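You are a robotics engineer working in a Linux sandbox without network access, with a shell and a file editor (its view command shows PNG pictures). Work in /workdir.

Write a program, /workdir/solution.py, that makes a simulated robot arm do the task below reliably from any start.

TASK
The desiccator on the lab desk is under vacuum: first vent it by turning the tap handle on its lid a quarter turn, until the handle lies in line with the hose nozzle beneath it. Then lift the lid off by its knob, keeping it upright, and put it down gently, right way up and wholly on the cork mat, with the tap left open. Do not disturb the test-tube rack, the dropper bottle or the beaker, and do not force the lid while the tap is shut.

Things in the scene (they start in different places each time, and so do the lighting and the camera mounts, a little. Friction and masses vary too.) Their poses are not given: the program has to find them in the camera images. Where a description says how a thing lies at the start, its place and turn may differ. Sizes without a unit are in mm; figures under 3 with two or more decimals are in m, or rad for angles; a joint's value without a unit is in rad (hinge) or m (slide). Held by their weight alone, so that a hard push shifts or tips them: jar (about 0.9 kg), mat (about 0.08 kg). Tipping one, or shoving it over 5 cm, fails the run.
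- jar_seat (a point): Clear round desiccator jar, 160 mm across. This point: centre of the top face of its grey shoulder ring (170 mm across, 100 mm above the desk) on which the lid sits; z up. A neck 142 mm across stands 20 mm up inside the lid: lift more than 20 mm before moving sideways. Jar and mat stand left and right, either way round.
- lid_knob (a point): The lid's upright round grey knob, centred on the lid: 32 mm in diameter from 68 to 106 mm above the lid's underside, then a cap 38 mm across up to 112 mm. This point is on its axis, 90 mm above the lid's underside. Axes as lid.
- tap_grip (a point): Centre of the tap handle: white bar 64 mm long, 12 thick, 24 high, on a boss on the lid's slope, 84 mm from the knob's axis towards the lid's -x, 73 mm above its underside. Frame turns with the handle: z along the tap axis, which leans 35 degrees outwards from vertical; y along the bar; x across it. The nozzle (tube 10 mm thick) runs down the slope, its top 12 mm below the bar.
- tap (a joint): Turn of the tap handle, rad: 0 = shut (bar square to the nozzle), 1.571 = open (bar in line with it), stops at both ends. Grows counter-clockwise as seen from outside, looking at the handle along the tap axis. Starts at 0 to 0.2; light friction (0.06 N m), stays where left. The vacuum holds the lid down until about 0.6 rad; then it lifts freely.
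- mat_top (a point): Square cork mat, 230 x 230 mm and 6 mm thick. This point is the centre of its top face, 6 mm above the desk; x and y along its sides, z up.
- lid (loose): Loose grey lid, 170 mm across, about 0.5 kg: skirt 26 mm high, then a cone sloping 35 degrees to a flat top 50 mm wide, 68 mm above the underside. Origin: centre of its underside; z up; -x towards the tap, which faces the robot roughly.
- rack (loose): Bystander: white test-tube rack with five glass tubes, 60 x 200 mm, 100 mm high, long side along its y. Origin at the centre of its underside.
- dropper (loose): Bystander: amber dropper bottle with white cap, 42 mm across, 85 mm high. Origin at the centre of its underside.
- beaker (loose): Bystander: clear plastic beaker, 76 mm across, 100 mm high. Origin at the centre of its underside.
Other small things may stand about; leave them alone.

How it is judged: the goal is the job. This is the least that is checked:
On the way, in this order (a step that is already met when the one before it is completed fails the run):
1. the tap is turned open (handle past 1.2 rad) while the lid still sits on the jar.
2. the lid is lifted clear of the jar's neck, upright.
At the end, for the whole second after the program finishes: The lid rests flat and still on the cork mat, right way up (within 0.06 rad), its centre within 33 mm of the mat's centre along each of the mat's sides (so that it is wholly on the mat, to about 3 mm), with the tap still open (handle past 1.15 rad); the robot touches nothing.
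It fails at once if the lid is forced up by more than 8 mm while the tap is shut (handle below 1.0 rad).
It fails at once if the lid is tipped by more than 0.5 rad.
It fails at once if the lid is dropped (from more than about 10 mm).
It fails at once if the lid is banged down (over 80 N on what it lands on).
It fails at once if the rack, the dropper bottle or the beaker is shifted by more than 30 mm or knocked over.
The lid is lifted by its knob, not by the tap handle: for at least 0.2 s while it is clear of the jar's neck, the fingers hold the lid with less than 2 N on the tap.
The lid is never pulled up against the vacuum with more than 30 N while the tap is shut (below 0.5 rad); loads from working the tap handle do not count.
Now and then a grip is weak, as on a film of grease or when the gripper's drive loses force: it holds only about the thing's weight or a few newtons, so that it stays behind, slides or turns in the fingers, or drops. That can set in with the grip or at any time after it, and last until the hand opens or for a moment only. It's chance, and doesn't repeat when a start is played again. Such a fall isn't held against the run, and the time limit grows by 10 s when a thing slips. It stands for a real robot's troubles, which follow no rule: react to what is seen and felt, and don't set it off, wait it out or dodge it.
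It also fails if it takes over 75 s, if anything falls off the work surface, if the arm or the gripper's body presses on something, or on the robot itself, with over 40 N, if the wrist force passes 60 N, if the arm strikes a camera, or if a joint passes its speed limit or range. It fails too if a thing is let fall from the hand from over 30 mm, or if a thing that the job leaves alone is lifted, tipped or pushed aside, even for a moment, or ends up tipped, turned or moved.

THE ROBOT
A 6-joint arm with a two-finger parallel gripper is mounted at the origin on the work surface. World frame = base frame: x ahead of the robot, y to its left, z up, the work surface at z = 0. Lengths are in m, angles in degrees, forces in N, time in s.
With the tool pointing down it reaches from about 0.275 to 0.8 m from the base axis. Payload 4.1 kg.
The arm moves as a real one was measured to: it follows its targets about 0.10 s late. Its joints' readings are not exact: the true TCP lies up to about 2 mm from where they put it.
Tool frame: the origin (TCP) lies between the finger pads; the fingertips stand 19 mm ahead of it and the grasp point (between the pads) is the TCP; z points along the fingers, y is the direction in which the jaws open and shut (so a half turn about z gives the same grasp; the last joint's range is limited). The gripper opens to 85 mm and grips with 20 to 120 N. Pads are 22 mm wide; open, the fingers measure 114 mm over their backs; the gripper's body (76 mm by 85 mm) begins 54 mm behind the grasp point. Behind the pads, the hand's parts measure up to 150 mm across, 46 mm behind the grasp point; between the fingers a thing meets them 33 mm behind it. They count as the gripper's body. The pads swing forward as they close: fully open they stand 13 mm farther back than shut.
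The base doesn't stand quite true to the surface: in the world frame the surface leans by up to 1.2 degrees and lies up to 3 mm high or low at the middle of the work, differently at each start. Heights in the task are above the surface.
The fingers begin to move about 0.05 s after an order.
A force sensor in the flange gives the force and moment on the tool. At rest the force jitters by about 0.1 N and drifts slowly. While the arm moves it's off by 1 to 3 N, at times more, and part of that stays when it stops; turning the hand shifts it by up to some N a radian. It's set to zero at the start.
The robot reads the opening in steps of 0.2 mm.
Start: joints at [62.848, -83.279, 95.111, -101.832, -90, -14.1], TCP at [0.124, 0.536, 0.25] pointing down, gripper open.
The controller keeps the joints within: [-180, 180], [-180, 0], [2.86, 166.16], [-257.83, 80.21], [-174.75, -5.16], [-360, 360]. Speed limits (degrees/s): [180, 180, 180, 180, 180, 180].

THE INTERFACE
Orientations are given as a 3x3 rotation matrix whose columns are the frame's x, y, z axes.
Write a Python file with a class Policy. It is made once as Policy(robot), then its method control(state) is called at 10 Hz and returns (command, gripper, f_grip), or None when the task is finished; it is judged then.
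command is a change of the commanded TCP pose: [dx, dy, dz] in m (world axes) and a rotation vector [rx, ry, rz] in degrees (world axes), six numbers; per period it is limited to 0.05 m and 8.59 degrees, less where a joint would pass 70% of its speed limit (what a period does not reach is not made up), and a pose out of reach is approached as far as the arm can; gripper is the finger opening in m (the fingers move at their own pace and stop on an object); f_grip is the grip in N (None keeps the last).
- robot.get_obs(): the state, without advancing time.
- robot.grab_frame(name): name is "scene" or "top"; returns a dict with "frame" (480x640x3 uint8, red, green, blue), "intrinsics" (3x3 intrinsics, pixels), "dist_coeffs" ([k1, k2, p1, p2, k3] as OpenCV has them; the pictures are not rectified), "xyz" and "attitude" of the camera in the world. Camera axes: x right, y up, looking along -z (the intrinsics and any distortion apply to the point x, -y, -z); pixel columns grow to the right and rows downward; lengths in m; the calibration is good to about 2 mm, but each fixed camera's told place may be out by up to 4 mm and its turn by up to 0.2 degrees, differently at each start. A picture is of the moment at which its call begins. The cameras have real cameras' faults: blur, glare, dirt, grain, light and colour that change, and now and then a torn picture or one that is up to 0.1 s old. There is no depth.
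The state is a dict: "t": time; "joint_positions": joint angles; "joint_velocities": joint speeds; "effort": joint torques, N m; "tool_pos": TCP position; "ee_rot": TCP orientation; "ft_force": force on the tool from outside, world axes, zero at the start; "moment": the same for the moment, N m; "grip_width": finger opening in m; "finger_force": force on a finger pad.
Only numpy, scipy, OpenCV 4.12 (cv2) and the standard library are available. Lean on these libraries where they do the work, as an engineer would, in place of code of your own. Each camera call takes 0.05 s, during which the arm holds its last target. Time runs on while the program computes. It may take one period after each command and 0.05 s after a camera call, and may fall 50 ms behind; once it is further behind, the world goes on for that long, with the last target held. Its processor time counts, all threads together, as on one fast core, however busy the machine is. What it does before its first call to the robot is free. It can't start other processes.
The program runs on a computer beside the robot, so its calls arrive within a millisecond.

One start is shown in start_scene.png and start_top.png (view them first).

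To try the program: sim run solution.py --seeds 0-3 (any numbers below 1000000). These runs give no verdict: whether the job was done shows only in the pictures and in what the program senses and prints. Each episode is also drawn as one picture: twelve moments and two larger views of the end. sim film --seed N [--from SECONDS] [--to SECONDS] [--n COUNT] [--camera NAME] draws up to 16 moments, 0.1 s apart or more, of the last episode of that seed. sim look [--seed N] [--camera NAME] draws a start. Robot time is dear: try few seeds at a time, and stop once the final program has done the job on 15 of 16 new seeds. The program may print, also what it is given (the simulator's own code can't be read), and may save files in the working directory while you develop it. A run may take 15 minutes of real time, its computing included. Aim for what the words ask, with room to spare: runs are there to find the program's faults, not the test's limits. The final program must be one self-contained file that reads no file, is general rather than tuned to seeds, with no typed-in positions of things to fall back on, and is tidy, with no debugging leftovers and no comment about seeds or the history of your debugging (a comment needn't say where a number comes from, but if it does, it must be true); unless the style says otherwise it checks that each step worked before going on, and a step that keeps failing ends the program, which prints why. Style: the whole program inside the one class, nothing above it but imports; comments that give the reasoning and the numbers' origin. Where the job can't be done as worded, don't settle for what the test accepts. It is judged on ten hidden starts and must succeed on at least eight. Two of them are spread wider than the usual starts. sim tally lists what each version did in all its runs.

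View /workdir/start_scene.png

View /workdir/start_top.png

```bash
cd /workdir; ls -la; sim --help; sim run --help; sim look --help; sim film --help; nproc; python3 -V
```

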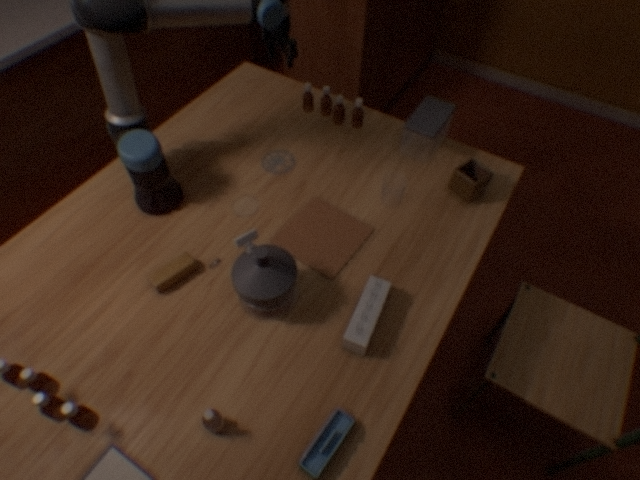

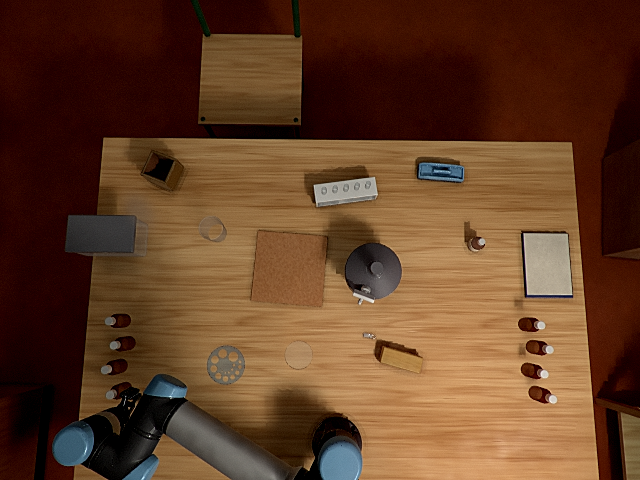

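```text
total 908
drwxr-xr-x  3 agent agent   4096 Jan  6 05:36 .
drwxr-xr-x 23 root  root    4096 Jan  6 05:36 ..
drwxr-xr-x  2 agent agent   4096 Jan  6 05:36 pics
-rw-r--r--  1 agent agent 473055 Jan  1  1970 start_scene.png
-rw-r--r--  1 agent agent 440387 Jan  1  1970 start_top.png
usage: sim [-h] {run,look,film,tally} ...

positional arguments:
  {run,look,film,tally}

options:
  -h, --help            show this help message and exit
usage: sim run [-h] [--seeds SEEDS] [--film] program

positional arguments:
  program

options:
  -h, --help     show this help message and exit
  --seeds SEEDS
  --film
usage: sim look [-h] [--seed SEED] [--camera CAMERA]

options:
  -h, --help       show this help message and exit
  --seed SEED
  --camera CAMERA
usage: sim film [-h] [--seed SEED] [--from START] [--to STOP] [--n N]
                [--camera CAMERA]

options:
  -h, --help       show this help message and exit
  --seed SEED
  --from START
  --to STOP
  --n N
  --camera CAMERA
4
Python 3.13.15
```

```bash
cd /workdir; mkdir -p data; cat > grab.py <<'E'
import numpy as np, pickle, os, time
class Policy:
    def __init__(s, robot):
        s.r=robot
    def control(s, st):
        d={'st':st,'top':[], 'scene':[]}
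        for i in range(5):
            for n in ('top','scene'): d[n].append(s.r.grab_frame(n))
        k=int(abs(d['top'][0]['xyz'][0])*1e9)%1000000
        pickle.dump(d,open(f'/workdir/data/g{k}.pkl','wb'))
        print('KEY',k)
        for n in ('top','scene'): print({a:np.round(b,4).tolist() for a,b in d[n][0].items() if a!='frame'})
        print(st)
        return None
E
time sim run grab.py --seeds 0-3 | tee grab0.log; ls data pics
```

```text
seed 0: ran (1.8 s)
  peaks (forces smoothed over 0.04 s; joint_speed as a share of its limit): {'wrist_N': 0.02, 'joint_speed': 0.0}
  printed:
    KEY 340422
    {'intrinsics': [[463.58, 0.0, 319.5], [0.0, 463.58, 239.5], [0.0, 0.0, 1.0]], 'dist_coeffs': [-0.0, 0.0, 0.0, 0.0, 0.0], 'xyz': [0.3773, 0.0217, 1.5032], 'attitude': [[-0.0059, 0.9872, -0.1594], [-0.9999, -0.0074, -0.0087], [-0.0098, 0.1593, 0.9872]]}
    {'intrinsics': [[429.8, 0.0, 320.5], [0.0, 429.6, 239.9], [0.0, 0.0, 1.0]], 'dist_coeffs': [-0.028, 0.0185, 0.0, 0.0, 0.0], 'xyz': [0.9178, -0.5337, 1.0562], 'attitude': [[0.8658, -0.4088, 0.2887], [0.5004, 0.7012, -0.5078], [0.0051, 0.5841, 0.8117]]}
    {'t': 0.0, 'joint_positions': array([  62.84751136,  -83.27941552,   95.11145236, -101.83155975,
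            -90.00021046,  -14.1009497 ]), 'joint_velocities': array([ 0.04041542, -0.02607932, -0.12862777, -0.08905876, -0.10233377,
           -0.01948871]), 'effort': array([-2.15075590e-03, -2.83094071e+01, -2.26136473e+01, -2.49276790e+00,
           -1.07770486e-02,  1.58878387e-03]), 'tool_pos': array([0.12419345, 0.53577365, 0.25030186]), 'ee_rot': array([[ 2.25827432e-01,  9.74167322e-01, -5.31618186e-07],
           [ 9.74167322e-01, -2.25827432e-01, -9.08544611e-06],
           [-8.97079868e-06,  1.53385790e-06, -1.00000000e+00]]), 'ft_force': array([0., 0., 0.]), 'moment': array([-2.85252440e-05, -4.01359296e-04,  2.42786412e-04]), 'finger_force': 0.0, 'grip_width': 0.085456}
seed 1: ran (1.8 s)
  peaks (forces smoothed over 0.04 s; joint_speed as a share of its limit): {'wrist_N': 0.01, 'joint_speed': 0.0}
  printed:
    KEY 53628
    {'intrinsics': [[463.58, 0.0, 319.5], [0.0, 463.58, 239.5], [0.0, 0.0, 1.0]], 'dist_coeffs': [-0.0, 0.0, 0.0, 0.0, 0.0], 'xyz': [0.3871, 0.0499, 1.5267], 'attitude': [[-0.02, 0.9885, -0.1501], [-0.9998, -0.0201, 0.0009], [-0.0021, 0.1501, 0.9887]]}
    {'intrinsics': [[429.8, 0.0, 320.5], [0.0, 429.6, 239.9], [0.0, 0.0, 1.0]], 'dist_coeffs': [-0.028, 0.0185, 0.0, 0.0, 0.0], 'xyz': [0.9362, -0.5428, 1.0186], 'attitude': [[0.8721, -0.3815, 0.3064], [0.4891, 0.6923, -0.5306], [-0.0097, 0.6126, 0.7903]]}
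    {'t': 0.0, 'joint_positions': array([  62.84751136,  -83.27941552,   95.11076481, -101.83224729,
            -90.00021046,  -14.10026216]), 'joint_velocities': array([-0.00976287,  0.03747644, -0.13041676,  0.00997974,  0.119425  ,
            0.09337233]), 'effort': array([-5.46198121e-01, -2.76014813e+01, -2.27172659e+01, -2.52178856e+00,
           -2.06508010e-02,  3.78407932e-03]), 'tool_pos': array([0.12419668, 0.53577994, 0.25030886]), 'ee_rot': array([[ 2.25839122e-01,  9.74164612e-01,  1.04210276e-05],
           [ 9.74164612e-01, -2.25839123e-01,  1.22696364e-05],
           [ 1.43061213e-05,  7.38083234e-06, -1.00000000e+00]]), 'ft_force': array([0., 0., 0.]), 'moment': array([0.00465198, 0.00310114, 0.00175292]), 'finger_force': 0.0, 'grip_width': 0.085456}
seed 2: ran (1.8 s)
  peaks (forces smoothed over 0.04 s; joint_speed as a share of its limit): {'wrist_N': 0.02, 'joint_speed': 0.0}
  printed:
    KEY 94249
    {'intrinsics': [[463.58, 0.0, 319.5], [0.0, 463.58, 239.5], [0.0, 0.0, 1.0]], 'dist_coeffs': [-0.0, 0.0, 0.0, 0.0, 0.0], 'xyz': [0.3661, 0.045, 1.5251], 'attitude': [[0.0147, 0.986, -0.1662], [-0.9998, 0.0161, 0.007], [0.0096, 0.166, 0.9861]]}
    {'intrinsics': [[429.8, 0.0, 320.5], [0.0, 429.6, 239.9], [0.0, 0.0, 1.0]], 'dist_coeffs': [-0.028, 0.0185, 0.0, 0.0, 0.0], 'xyz': [0.9336, -0.5319, 1.0405], 'attitude': [[0.8656, -0.4053, 0.2941], [0.5007, 0.7061, -0.5007], [-0.0048, 0.5806, 0.8142]]}
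    {'t': 0.0, 'joint_positions': array([  62.84819891,  -83.27941552,   95.11145236, -101.83155975,
            -90.00021046,  -14.10026216]), 'joint_velocities': array([-0.036971  , -0.04881221,  0.07407766,  0.05664935,  0.05573763,
           -0.08733798]), 'effort': array([ 1.26892487e-01, -2.84816063e+01, -2.25888923e+01, -2.48547767e+00,
           -6.96179410e-03, -2.97464073e-03]), 'tool_pos': array([0.12418702, 0.53577514, 0.25030186]), 'ee_rot': array([[ 2.25827432e-01,  9.74167322e-01, -5.31509161e-07],
           [ 9.74167322e-01, -2.25827432e-01, -9.08545249e-06],
           [-8.97078027e-06,  1.53396555e-06, -1.00000000e+00]]), 'ft_force': array([0., 0., 0.]), 'moment': array([-7.14132088e-05,  6.75831417e-04,  5.09640047e-04]), 'finger_force': 0.0, 'grip_width': 0.085456}
seed 3: ran (1.8 s)
  peaks (forces smoothed over 0.04 s; joint_speed as a share of its limit): {'wrist_N': 0.02, 'joint_speed': 0.0}
  printed:
    KEY 462527
    {'intrinsics': [[463.58, 0.0, 319.5], [0.0, 463.58, 239.5], [0.0, 0.0, 1.0]], 'dist_coeffs': [-0.0, 0.0, 0.0, 0.0, 0.0], 'xyz': [0.3545, 0.0405, 1.5209], 'attitude': [[0.0233, 0.9872, -0.1578], [-0.9997, 0.0213, -0.0145], [-0.011, 0.1581, 0.9874]]}
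    {'intrinsics': [[429.8, 0.0, 320.5], [0.0, 429.6, 239.9], [0.0, 0.0, 1.0]], 'dist_coeffs': [-0.028, 0.0185, 0.0, 0.0, 0.0], 'xyz': [0.9151, -0.5393, 1.0499], 'attitude': [[0.8625, -0.422, 0.2791], [0.5057, 0.7009, -0.503], [0.0166, 0.575, 0.818]]}
    {'t': 0.0, 'joint_positions': array([  62.84819891,  -83.27941552,   95.11076481, -101.83155975,
            -89.99952291,  -14.10026216]), 'joint_velocities': array([-0.05993195,  0.05328547,  0.03849711,  0.05015027, -0.02203046,
           -0.05235057]), 'effort': array([ 6.38150085e-01, -2.84952966e+01, -2.25851787e+01, -2.48047211e+00,
            2.46682741e-02, -6.58705525e-04]), 'tool_pos': array([0.12418614, 0.5357801 , 0.25030766]), 'ee_rot': array([[ 2.25827433e-01,  9.74167322e-01, -5.73292141e-06],
           [ 9.74167322e-01, -2.25827432e-01,  7.06834925e-06],
           [ 5.59110393e-06, -7.18105186e-06, -1.00000000e+00]]), 'ft_force': array([0., 0., 0.]), 'moment': array([-0.00366225,  0.00057361,  0.00279182]), 'finger_force': 0.0, 'grip_width': 0.085456}
4 run
data:
g340422.pkl
g462527.pkl
g53628.pkl
g94249.pkl

pics:

real	0m10.037s
user	0m0.037s
sys	0m0.003s
```

```bash
cd /workdir; sim run grab.py --seeds 4-19 > grab1.log; cat grab0.log grab1.log | awk '/^seed/{s=$2; sub(":","",s)} /KEY/{print "mv data/g"$2".pkl data/s"s".pkl"}' | sh; ls data
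cat > m.py <<'E'
import pickle,cv2,numpy as np
for n in ('top','scene'):
    ims=[np.mean([f['frame'] for f in pickle.load(open(f'data/s{s}.pkl','rb'))[n]],0).astype(np.uint8) for s in range(20)]
    ims=[i[100:420,110:530] for i in ims]
    cv2.imwrite(f'm_{n}.png',np.vstack([np.hstack(ims[i*4:i*4+4]) for i in range(5)])[...,::-1])
E
python3 m.py
```

View /workdir/m_top.png

View /workdir/m_scene.png

```text
s0.pkl
s1.pkl
s10.pkl
s11.pkl
s12.pkl
s13.pkl
s14.pkl
s15.pkl
s16.pkl
s17.pkl
s18.pkl
s19.pkl
s2.pkl
s3.pkl
s4.pkl
s5.pkl
s6.pkl
s7.pkl
s8.pkl
s9.pkl
```

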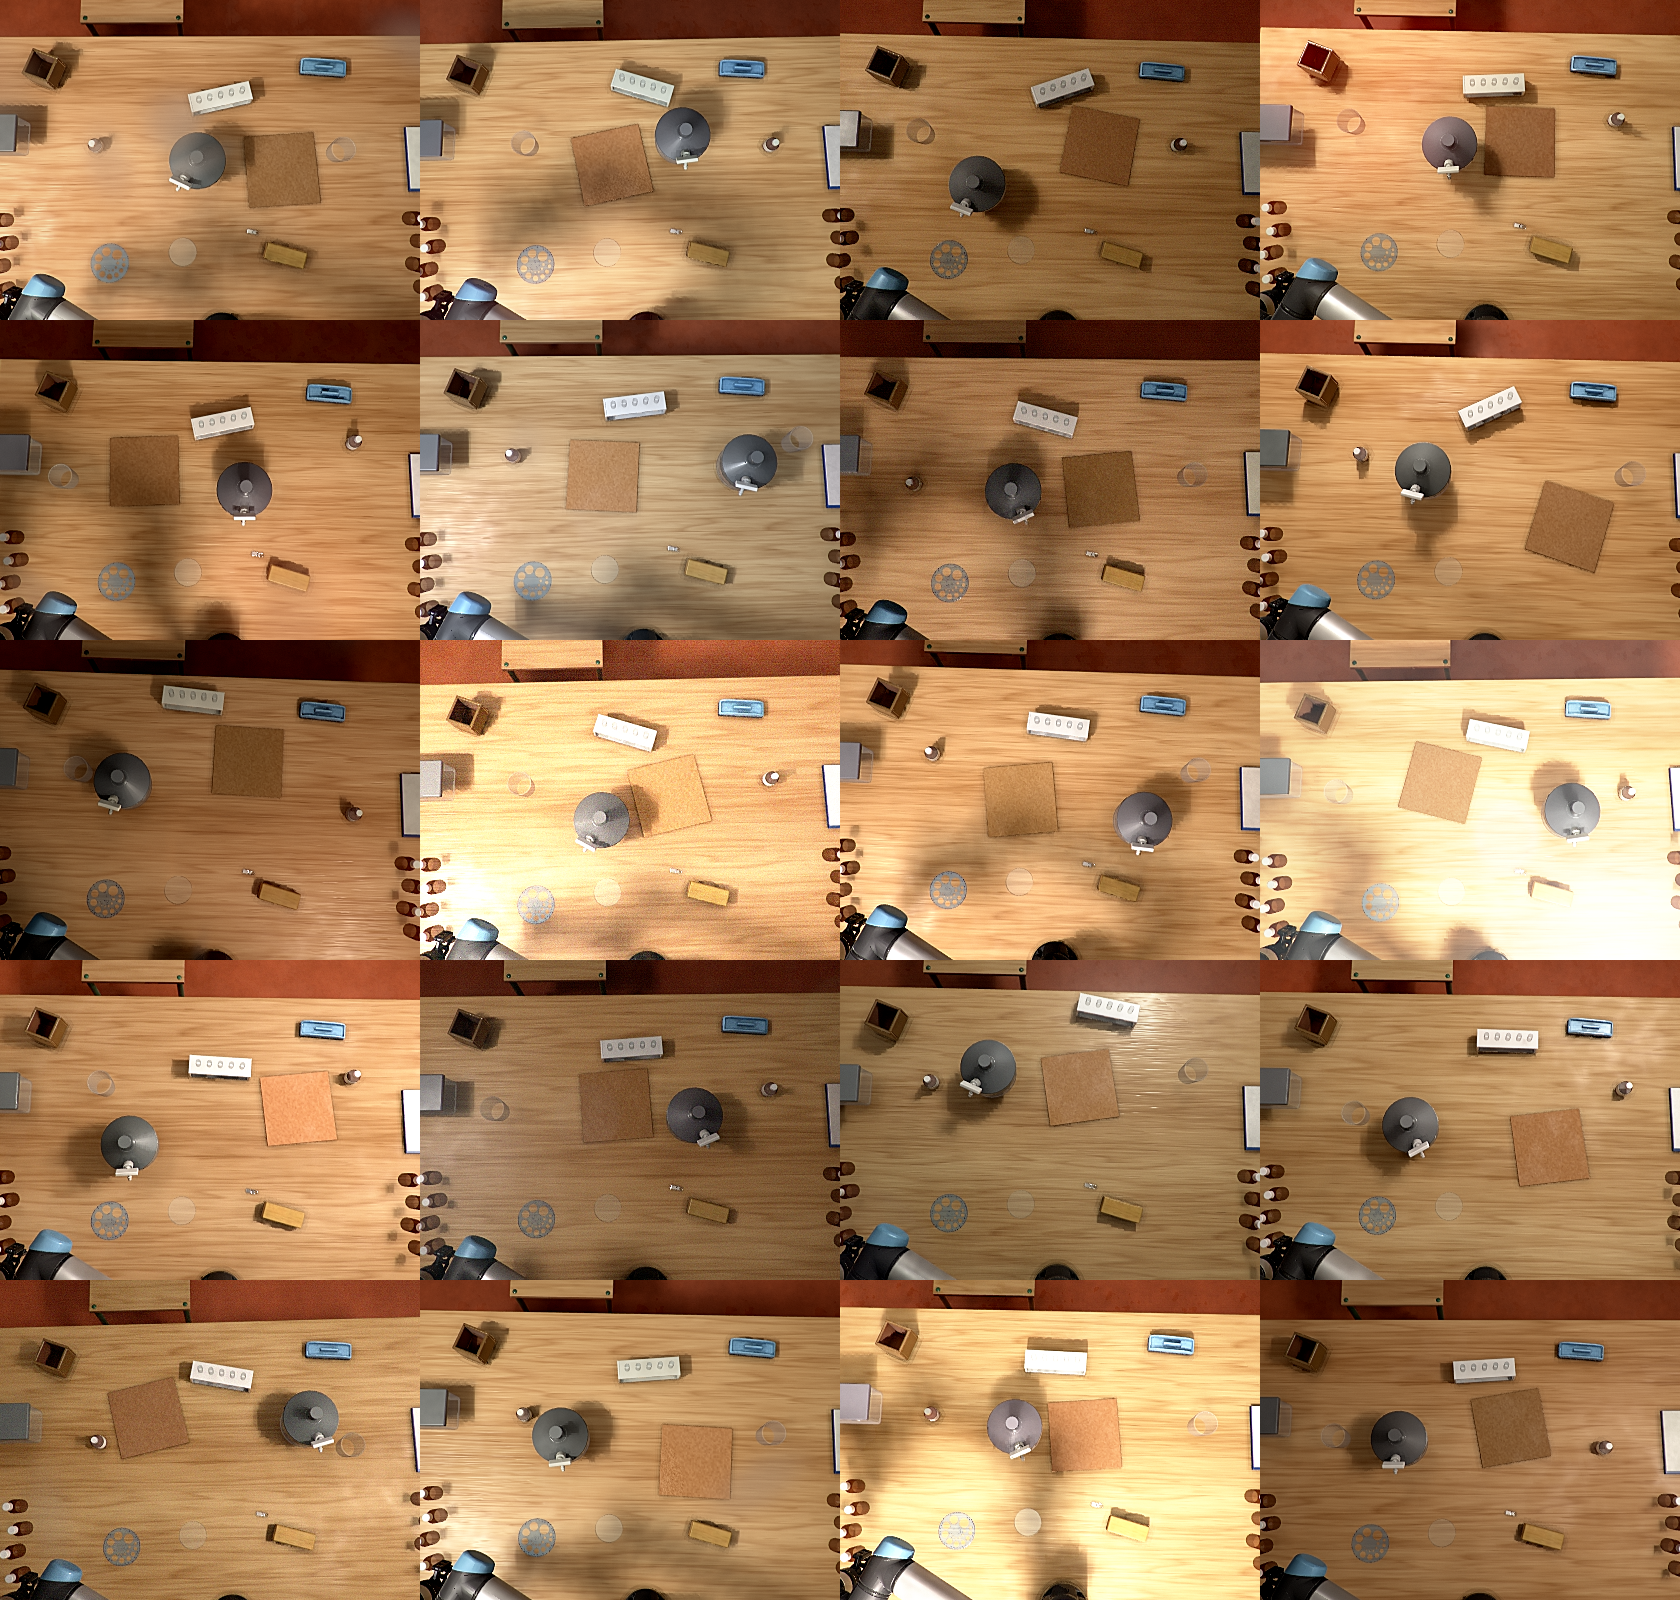

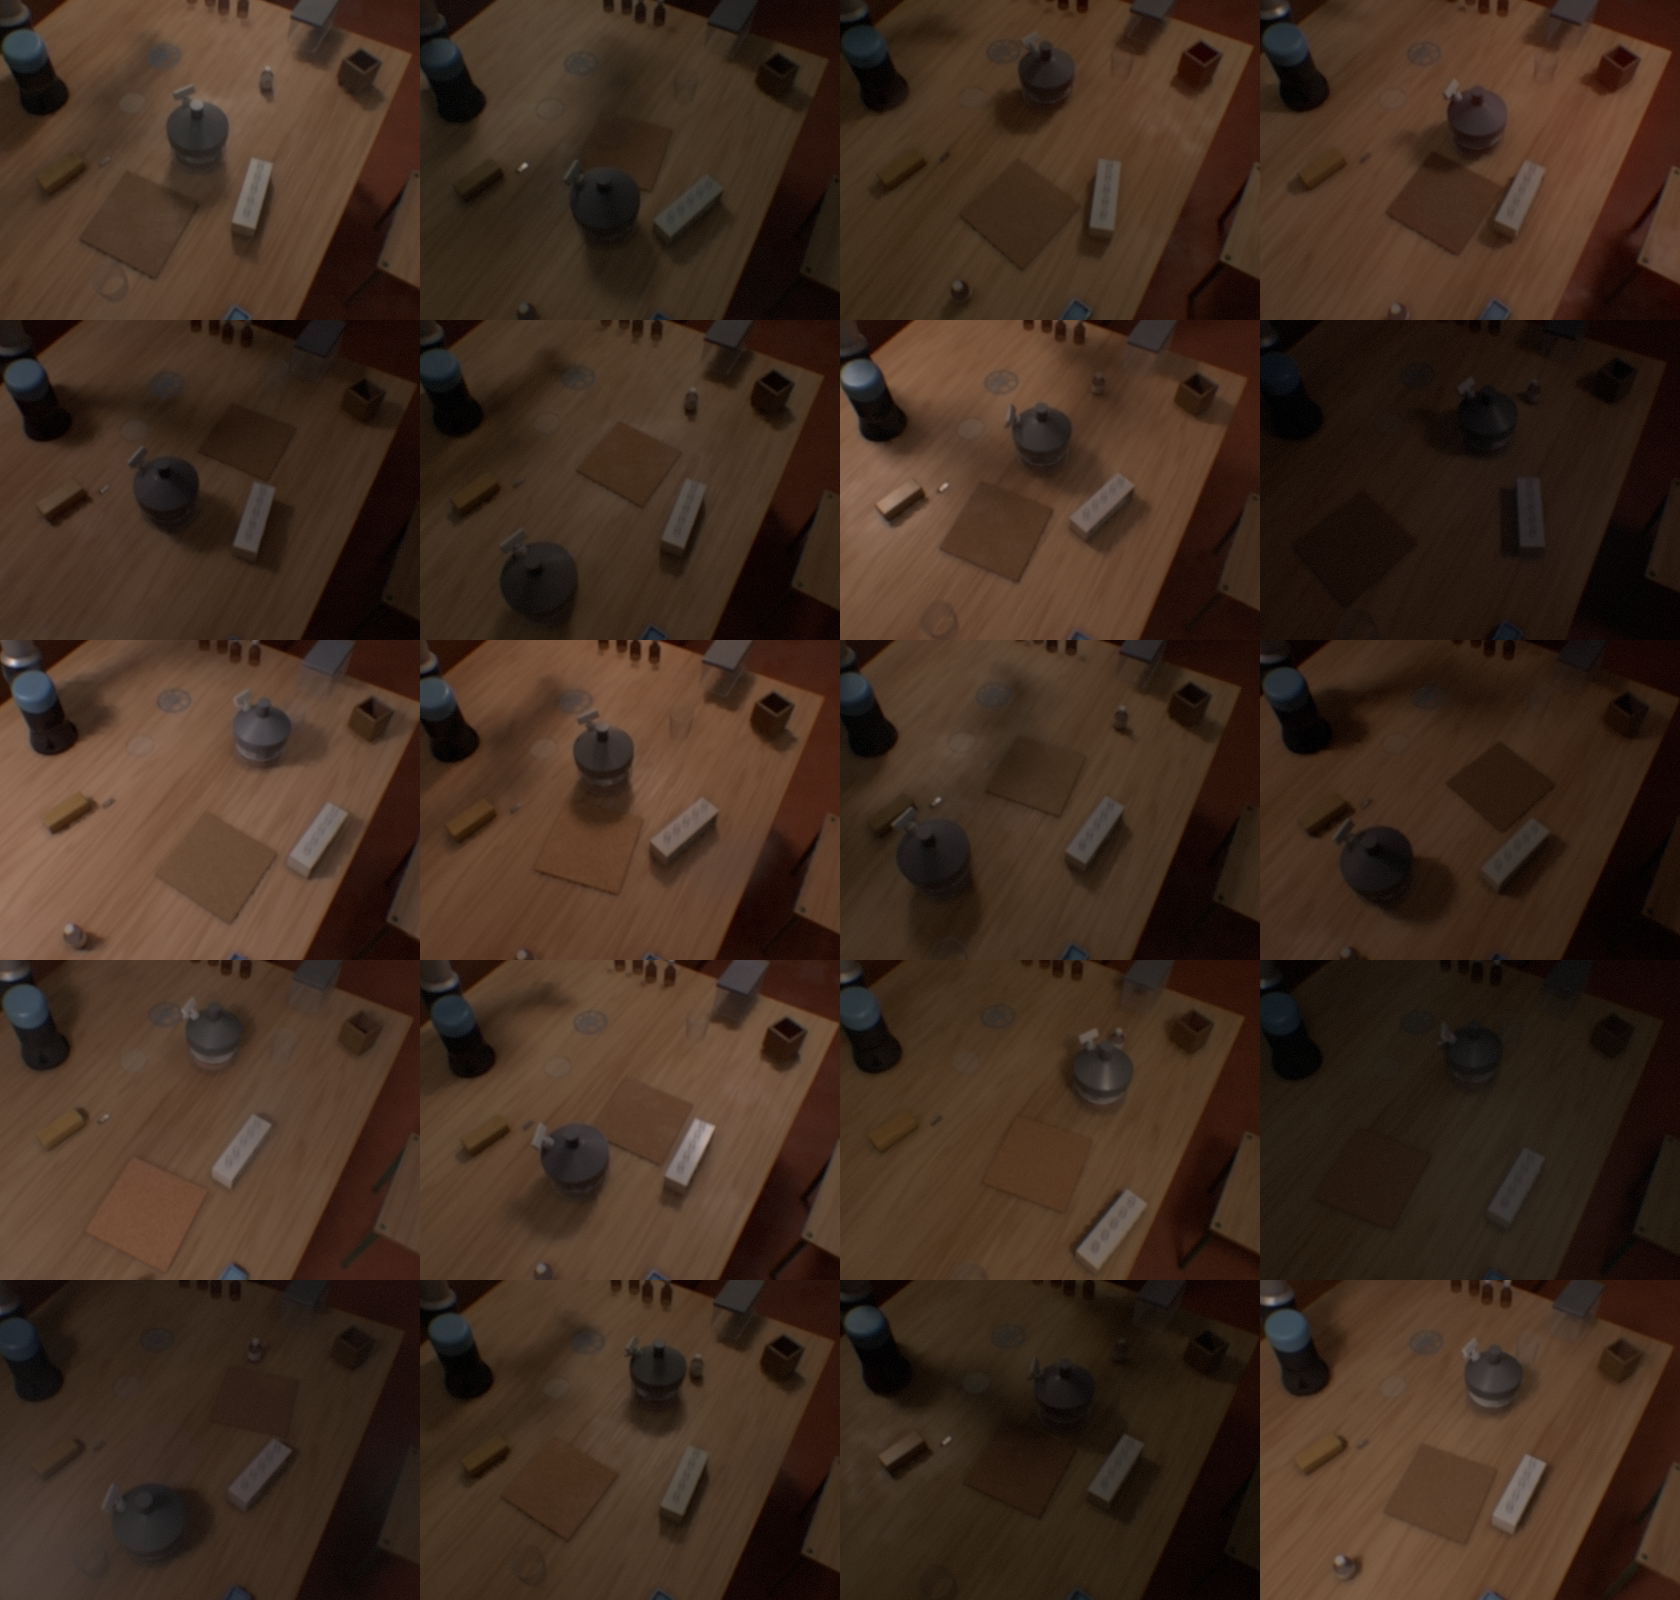

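```bash
cd /workdir; cat > z.py <<'E'
import pickle,cv2,numpy as np
C=[(197,160),(682,135),(977,184),(1449,143),(244,489),(748,461),(1013,491),(1422,470),(122,781),(601,819),(1143,819),(1572,810),(129,1143),(694,1115),(987,1067),(1410,1125),(310,1418),(560,1434),(1014,1427),(1398,1438)]
def proj(f,P):
    q=(P-f['xyz'])@np.array(f['attitude'])*[1,-1,-1]
    return cv2.projectPoints(q.reshape(-1,3),np.zeros(3),np.zeros(3),np.array(f['intrinsics']),np.array(f['dist_coeffs']))[0].reshape(-1,2)
T=[];S=[]
for s in range(20):
    d=pickle.load(open(f'data/s{s}.pkl','rb'))
    u,v=C[s][0]%420+110,C[s][1]%320+100
    f=d['top'][0]
    r=np.array(f['attitude'])@np.array([(u-319.5)/463.58,-(v-239.5)/463.58,-1]);P=f['xyz']+r*(0.126-f['xyz'][2])/r[2]
    print(s,P.round(3))
    for n,L in (('top',T),('scene',S)):
        im=np.mean([f['frame'] for f in d[n]],0).astype(np.float32)
        c=proj(d[n][0],P+[-.015,0,.02])[0]
        w=90 if n=='top' else 110
        p=cv2.getRectSubPix(im,(w,w),(round(c[0])+.5,round(c[1])+.5))
        if n=='scene': p=p*255/p.max()
        L.append(np.clip(cv2.resize(p,(400,400),interpolation=cv2.INTER_CUBIC),0,255).astype(np.uint8))
for n,L in (('top',T),('scene',S)):
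    cv2.imwrite(f'z_{n}.png',np.vstack([np.hstack(L[i*5:i*5+5]) for i in range(4)])[...,::-1])
E
python3 z.py
```

View /workdir/z_top.png

View /workdir/z_scene.png

```text
0 [0.538 0.072 0.126]
1 [ 0.61  -0.112  0.126]
2 [0.463 0.251 0.126]
3 [0.565 0.123 0.126]
4 [ 0.514 -0.052  0.126]
5 [ 0.58  -0.322  0.126]
6 [0.509 0.141 0.126]
7 [0.559 0.2   0.126]
8 [0.587 0.294 0.126]
9 [0.489 0.132 0.126]
10 [ 0.466 -0.256  0.126]
11 [ 0.499 -0.253  0.126]
12 [0.463 0.278 0.126]
13 [ 0.546 -0.15   0.126]
14 [0.672 0.232 0.126]
15 [0.503 0.238 0.126]
16 [ 0.607 -0.254  0.126]
17 [0.539 0.272 0.126]
18 [0.549 0.165 0.126]
19 [0.549 0.251 0.126]
```

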